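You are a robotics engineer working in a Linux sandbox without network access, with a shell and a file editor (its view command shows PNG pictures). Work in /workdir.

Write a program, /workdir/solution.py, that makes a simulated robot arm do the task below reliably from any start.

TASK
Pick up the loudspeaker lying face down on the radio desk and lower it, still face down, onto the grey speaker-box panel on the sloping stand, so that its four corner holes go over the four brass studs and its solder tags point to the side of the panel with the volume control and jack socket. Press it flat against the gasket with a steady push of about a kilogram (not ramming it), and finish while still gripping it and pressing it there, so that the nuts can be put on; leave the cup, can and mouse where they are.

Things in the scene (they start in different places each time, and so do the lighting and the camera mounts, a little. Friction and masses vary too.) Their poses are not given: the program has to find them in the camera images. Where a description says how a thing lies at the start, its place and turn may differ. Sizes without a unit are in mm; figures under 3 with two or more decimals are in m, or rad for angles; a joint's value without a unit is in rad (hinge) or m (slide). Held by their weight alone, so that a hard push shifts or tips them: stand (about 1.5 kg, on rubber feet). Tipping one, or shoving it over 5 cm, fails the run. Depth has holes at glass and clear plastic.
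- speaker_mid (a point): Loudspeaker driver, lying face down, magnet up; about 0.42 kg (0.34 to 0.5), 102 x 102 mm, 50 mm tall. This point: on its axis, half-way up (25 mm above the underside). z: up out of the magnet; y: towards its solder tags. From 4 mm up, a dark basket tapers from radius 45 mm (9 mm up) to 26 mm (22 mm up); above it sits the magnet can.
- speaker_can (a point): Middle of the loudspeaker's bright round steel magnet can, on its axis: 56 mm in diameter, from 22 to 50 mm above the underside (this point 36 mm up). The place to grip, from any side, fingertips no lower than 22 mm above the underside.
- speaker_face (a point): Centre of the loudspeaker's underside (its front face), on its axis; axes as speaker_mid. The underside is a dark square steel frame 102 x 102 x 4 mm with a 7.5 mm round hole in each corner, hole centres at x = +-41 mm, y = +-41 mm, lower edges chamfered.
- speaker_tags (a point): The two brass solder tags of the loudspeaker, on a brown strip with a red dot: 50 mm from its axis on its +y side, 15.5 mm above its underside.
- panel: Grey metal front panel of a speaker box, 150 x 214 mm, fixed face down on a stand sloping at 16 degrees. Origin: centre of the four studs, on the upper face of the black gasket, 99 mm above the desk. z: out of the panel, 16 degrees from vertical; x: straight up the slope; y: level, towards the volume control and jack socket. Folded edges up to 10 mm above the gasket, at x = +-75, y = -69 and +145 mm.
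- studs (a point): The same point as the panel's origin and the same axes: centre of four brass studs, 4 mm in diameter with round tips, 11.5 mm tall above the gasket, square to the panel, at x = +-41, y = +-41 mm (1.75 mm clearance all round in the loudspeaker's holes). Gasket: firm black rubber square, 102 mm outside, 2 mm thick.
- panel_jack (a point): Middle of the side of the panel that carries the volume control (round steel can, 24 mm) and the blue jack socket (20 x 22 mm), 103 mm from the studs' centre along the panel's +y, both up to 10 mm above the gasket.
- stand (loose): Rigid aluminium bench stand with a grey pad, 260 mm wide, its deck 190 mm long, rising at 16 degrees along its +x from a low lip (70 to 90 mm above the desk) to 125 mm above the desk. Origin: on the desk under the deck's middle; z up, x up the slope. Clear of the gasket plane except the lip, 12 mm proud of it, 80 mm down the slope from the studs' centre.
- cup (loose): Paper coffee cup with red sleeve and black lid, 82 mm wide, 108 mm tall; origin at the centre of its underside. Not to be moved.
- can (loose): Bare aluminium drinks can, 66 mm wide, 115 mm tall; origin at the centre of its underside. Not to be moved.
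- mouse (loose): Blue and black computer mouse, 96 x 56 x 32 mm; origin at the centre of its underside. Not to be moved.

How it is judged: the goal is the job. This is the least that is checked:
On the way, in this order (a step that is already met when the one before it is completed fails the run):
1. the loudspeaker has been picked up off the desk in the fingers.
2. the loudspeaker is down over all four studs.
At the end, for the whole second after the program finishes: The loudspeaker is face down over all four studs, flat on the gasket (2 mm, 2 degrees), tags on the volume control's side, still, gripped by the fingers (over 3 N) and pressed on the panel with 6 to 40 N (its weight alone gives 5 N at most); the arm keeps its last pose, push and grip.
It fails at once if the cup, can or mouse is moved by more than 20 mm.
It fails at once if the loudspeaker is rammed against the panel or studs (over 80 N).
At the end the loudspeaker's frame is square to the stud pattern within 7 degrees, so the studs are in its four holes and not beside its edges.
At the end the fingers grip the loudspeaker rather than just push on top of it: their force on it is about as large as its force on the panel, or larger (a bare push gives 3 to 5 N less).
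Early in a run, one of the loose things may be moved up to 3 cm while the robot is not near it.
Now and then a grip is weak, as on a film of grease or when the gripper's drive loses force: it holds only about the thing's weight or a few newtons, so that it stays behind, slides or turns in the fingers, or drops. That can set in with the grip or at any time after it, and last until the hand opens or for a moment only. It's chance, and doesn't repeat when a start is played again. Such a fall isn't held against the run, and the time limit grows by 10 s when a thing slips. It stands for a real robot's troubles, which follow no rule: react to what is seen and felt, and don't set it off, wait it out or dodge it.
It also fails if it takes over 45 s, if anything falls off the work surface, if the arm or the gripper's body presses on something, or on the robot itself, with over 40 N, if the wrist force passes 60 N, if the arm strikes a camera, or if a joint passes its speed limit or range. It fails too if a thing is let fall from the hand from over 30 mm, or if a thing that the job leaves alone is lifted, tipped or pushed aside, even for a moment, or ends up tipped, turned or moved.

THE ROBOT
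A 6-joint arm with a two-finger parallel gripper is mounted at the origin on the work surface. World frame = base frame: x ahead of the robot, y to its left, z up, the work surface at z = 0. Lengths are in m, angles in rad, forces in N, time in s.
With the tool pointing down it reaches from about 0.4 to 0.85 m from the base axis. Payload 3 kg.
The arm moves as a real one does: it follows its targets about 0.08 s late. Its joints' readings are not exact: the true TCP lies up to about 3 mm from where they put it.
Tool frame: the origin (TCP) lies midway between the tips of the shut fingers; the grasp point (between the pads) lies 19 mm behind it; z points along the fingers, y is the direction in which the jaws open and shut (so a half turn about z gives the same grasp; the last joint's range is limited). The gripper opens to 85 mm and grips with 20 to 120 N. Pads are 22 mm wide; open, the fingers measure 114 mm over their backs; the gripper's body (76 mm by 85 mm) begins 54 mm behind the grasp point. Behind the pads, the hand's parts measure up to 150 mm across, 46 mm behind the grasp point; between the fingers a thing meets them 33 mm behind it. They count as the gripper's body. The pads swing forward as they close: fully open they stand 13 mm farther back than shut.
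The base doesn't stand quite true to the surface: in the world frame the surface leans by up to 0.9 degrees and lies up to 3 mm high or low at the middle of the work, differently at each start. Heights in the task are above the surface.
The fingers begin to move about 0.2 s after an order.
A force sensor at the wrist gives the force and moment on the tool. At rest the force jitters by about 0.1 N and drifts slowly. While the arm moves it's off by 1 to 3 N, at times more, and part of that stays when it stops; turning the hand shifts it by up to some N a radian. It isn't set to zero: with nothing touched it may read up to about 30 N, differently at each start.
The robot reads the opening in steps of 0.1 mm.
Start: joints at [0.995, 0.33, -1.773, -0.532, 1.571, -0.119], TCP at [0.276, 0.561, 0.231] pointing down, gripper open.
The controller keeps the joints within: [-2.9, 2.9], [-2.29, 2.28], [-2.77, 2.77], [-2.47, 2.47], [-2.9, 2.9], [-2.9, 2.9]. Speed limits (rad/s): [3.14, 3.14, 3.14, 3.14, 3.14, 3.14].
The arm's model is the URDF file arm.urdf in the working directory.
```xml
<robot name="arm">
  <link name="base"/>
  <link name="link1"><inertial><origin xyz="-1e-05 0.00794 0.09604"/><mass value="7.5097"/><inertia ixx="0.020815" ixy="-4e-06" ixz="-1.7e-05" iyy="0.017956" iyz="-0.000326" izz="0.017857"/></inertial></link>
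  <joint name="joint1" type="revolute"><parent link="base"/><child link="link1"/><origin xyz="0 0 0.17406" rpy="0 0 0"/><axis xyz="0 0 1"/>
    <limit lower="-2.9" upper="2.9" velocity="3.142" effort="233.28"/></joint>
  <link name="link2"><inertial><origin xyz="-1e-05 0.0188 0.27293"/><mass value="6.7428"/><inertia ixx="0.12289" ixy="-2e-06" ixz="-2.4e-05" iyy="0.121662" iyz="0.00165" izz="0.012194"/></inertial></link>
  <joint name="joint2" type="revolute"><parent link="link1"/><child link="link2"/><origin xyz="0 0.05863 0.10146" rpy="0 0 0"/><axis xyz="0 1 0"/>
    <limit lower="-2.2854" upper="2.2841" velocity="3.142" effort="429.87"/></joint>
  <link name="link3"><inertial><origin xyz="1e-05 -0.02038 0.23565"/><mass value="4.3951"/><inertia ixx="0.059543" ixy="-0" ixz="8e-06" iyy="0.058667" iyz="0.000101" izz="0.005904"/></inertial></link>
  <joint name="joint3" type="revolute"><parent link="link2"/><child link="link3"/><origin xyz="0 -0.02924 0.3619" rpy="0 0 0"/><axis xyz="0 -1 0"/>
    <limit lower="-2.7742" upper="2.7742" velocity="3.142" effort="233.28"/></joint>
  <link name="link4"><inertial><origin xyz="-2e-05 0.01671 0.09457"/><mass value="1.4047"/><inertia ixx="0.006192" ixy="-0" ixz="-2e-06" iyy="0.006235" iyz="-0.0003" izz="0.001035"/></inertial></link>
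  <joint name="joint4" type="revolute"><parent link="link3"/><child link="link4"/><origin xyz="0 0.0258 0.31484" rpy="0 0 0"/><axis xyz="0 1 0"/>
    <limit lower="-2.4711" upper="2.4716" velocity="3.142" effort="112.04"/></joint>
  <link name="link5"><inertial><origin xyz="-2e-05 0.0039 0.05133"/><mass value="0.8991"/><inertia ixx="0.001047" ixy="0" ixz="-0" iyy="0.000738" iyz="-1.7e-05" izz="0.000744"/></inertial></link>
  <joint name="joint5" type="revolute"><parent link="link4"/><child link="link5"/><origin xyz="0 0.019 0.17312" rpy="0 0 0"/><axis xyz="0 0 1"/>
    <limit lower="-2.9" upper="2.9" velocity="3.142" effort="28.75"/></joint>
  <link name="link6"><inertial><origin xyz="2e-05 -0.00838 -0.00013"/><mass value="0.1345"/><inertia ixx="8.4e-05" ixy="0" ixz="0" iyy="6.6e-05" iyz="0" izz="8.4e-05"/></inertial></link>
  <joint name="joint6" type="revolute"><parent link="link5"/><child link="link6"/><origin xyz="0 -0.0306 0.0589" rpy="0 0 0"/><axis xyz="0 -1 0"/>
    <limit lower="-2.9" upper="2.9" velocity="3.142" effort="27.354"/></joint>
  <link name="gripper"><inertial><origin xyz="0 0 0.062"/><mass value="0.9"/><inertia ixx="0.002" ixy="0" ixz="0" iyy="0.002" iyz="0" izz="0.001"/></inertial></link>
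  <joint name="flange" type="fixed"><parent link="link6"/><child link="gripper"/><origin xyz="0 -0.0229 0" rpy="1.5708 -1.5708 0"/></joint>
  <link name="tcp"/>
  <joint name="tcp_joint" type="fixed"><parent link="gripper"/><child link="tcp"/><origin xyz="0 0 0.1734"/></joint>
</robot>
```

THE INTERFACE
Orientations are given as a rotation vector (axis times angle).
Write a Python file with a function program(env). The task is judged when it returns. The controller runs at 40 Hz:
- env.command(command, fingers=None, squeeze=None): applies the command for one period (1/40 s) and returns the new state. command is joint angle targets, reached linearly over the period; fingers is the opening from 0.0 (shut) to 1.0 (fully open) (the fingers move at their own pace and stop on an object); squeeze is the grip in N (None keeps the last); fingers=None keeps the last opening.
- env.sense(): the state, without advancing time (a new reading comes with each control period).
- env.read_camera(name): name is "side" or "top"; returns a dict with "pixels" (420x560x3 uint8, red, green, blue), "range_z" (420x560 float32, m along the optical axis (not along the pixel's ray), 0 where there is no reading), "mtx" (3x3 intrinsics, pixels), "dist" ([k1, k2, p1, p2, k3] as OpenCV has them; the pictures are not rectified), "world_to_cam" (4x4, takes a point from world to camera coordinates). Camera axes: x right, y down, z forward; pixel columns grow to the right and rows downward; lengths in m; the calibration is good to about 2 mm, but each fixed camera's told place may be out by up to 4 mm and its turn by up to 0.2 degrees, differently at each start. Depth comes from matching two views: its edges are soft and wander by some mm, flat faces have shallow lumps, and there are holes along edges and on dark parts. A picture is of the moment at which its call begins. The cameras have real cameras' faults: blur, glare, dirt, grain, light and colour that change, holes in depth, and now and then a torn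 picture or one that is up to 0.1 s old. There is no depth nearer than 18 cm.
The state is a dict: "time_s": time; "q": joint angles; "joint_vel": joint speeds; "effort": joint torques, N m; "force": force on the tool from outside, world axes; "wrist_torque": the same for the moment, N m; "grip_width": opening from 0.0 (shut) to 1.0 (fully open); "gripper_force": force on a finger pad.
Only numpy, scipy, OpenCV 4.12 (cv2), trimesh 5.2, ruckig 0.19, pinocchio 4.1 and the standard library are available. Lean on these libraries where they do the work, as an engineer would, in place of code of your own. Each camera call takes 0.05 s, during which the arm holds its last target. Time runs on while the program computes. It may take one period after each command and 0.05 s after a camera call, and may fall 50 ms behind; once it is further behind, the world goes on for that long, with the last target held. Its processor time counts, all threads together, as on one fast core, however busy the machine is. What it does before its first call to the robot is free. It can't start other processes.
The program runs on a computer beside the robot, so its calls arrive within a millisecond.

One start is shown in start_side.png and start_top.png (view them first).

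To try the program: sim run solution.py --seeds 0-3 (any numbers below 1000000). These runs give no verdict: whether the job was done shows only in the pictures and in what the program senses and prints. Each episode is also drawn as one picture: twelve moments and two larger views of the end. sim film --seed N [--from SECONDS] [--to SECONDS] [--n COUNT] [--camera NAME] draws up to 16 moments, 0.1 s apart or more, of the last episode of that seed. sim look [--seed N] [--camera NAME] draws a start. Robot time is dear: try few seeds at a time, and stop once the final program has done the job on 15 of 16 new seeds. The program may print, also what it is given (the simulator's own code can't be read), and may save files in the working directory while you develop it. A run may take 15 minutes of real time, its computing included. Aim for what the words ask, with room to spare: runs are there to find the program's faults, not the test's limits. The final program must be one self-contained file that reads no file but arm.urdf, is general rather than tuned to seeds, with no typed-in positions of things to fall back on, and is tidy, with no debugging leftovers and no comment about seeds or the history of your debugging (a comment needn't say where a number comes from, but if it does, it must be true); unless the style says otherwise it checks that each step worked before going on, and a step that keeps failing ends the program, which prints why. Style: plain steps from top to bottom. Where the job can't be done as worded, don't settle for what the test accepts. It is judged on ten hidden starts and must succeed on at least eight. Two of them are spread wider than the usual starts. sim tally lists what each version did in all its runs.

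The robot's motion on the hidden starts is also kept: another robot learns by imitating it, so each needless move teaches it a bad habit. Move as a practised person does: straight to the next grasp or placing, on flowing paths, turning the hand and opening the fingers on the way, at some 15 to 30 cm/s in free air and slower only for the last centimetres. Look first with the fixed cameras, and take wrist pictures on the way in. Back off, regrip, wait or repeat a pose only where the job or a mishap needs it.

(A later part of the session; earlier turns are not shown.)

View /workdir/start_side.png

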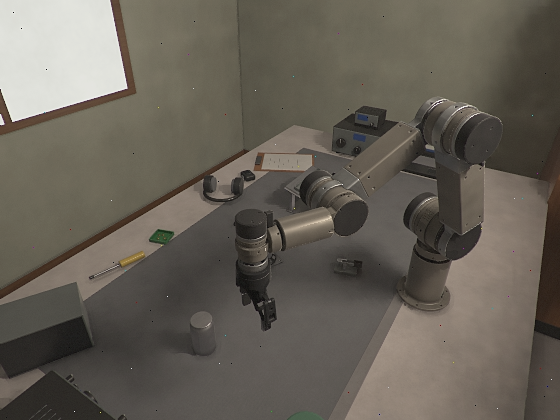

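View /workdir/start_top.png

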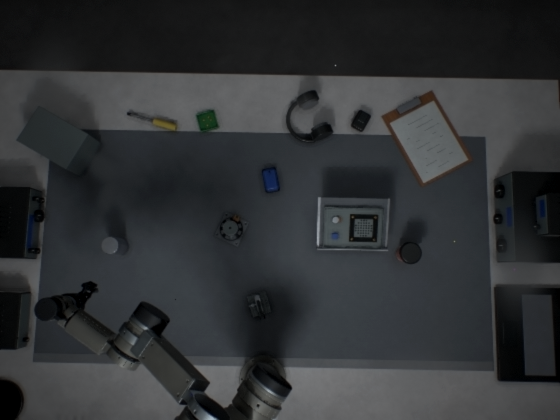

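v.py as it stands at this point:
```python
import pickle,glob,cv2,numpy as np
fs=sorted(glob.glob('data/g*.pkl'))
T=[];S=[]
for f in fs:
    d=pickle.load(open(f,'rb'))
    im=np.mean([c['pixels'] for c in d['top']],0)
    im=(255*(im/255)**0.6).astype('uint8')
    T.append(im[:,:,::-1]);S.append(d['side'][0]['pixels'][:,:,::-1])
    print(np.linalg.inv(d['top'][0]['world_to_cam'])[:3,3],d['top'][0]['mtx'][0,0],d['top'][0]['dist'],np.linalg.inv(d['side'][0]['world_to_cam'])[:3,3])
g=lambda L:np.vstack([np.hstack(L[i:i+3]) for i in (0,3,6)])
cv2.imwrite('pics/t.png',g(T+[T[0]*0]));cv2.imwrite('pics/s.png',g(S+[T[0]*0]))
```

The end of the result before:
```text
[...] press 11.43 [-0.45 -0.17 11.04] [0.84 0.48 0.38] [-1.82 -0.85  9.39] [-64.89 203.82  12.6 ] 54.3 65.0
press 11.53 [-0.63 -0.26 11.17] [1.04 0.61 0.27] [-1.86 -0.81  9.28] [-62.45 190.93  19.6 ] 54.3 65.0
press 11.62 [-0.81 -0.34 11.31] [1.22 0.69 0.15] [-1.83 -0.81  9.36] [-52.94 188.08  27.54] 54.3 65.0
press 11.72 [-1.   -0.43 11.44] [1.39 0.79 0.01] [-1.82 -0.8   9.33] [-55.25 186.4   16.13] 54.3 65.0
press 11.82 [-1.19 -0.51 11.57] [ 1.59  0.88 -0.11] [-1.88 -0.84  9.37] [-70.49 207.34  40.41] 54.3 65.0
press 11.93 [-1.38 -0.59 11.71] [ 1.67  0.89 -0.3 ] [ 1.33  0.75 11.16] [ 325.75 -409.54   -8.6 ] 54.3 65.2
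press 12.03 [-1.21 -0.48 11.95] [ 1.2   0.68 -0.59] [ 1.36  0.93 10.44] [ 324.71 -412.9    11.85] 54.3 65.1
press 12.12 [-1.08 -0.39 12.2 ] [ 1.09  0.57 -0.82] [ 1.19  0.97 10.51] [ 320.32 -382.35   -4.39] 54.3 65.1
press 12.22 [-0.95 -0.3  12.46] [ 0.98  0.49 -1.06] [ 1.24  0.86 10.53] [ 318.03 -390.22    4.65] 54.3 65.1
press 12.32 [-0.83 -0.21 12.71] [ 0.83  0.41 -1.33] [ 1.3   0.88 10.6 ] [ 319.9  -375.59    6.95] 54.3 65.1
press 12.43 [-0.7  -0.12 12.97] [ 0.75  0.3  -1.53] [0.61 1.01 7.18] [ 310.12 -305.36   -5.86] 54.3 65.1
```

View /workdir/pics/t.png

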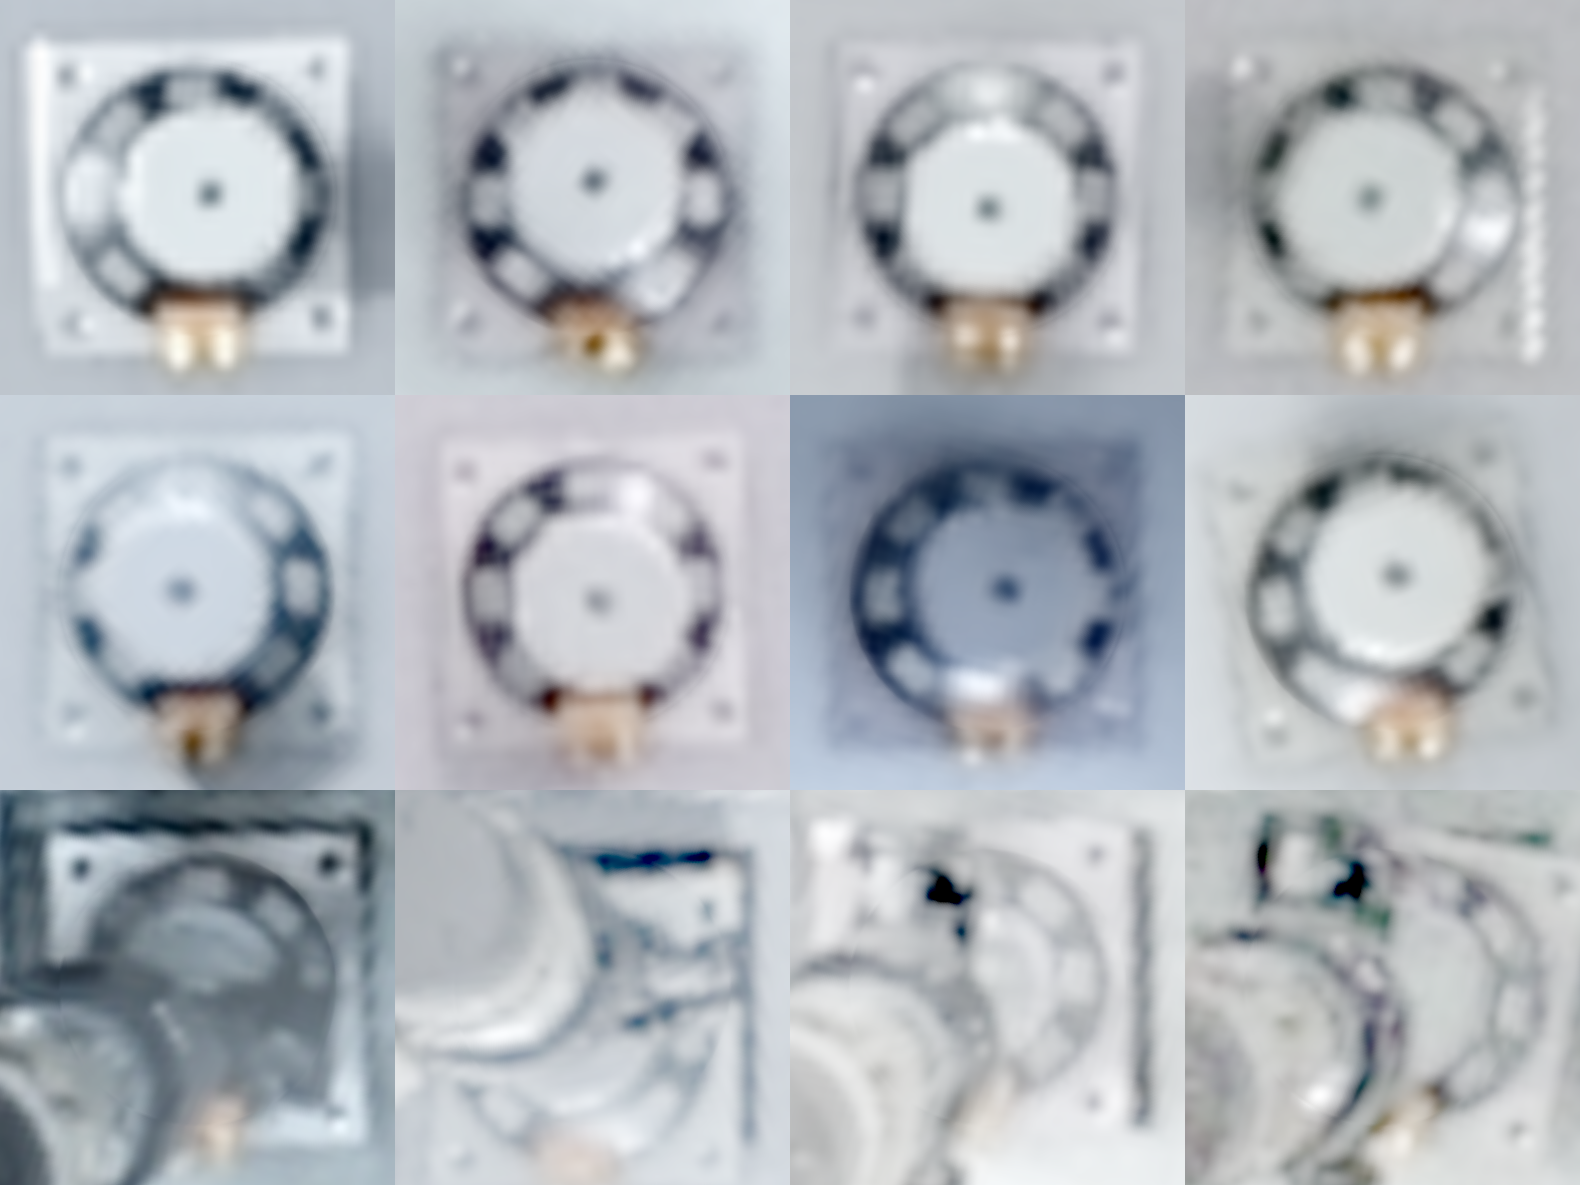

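```bash
cd /workdir; cat > p5.py <<'E'
exec(open('vis.py').read()+open('mot.py').read())
import pickle,glob,sys
rows=[]
for f in sys.argv[1:]:
    d=pickle.load(open(f,'rb'));L=d['L']
    t=np.array([l[1]['time_s'] for l in L]);q=np.array([l[1]['q'] for l in L]);c=np.array([ik(l[2],l[1]['q']) for l in L]);e=np.array([l[1]['effort'] for l in L])
    m=t>8.6;row=[]
    for j in range(6):
        I=np.full((270,900,3),255,'uint8');mid=np.median(c[m,j]);s=max(.004,np.ptp(c[t>9.3,j])*.9)
        for y,col in(((c[m,j]-mid)/s,(0,0,255)),((q[m,j]-mid)/s,(255,0,0)),((e[m,j]-np.median(e[m,j]))/np.ptp(e[m,j])*.8,(0,170,0))):
            cv2.polylines(I,[np.c_[(t[m]-8.6)*140,135-y*135].astype('i4')],0,col,1)
        cv2.putText(I,'j%d +-%.1f mrad; tau ptp %.1f'%(j+1,s*1e3,np.ptp(e[m,j])),(300,15),0,.5,(0,0,0));I[-1]=0;row.append(I)
    rows.append(np.vstack(row))
cv2.imwrite('pics/t.png',np.hstack(rows))
E
python p5.py data/ra_128.pkl data/rb_104.pkl
```

View /workdir/pics/t.png

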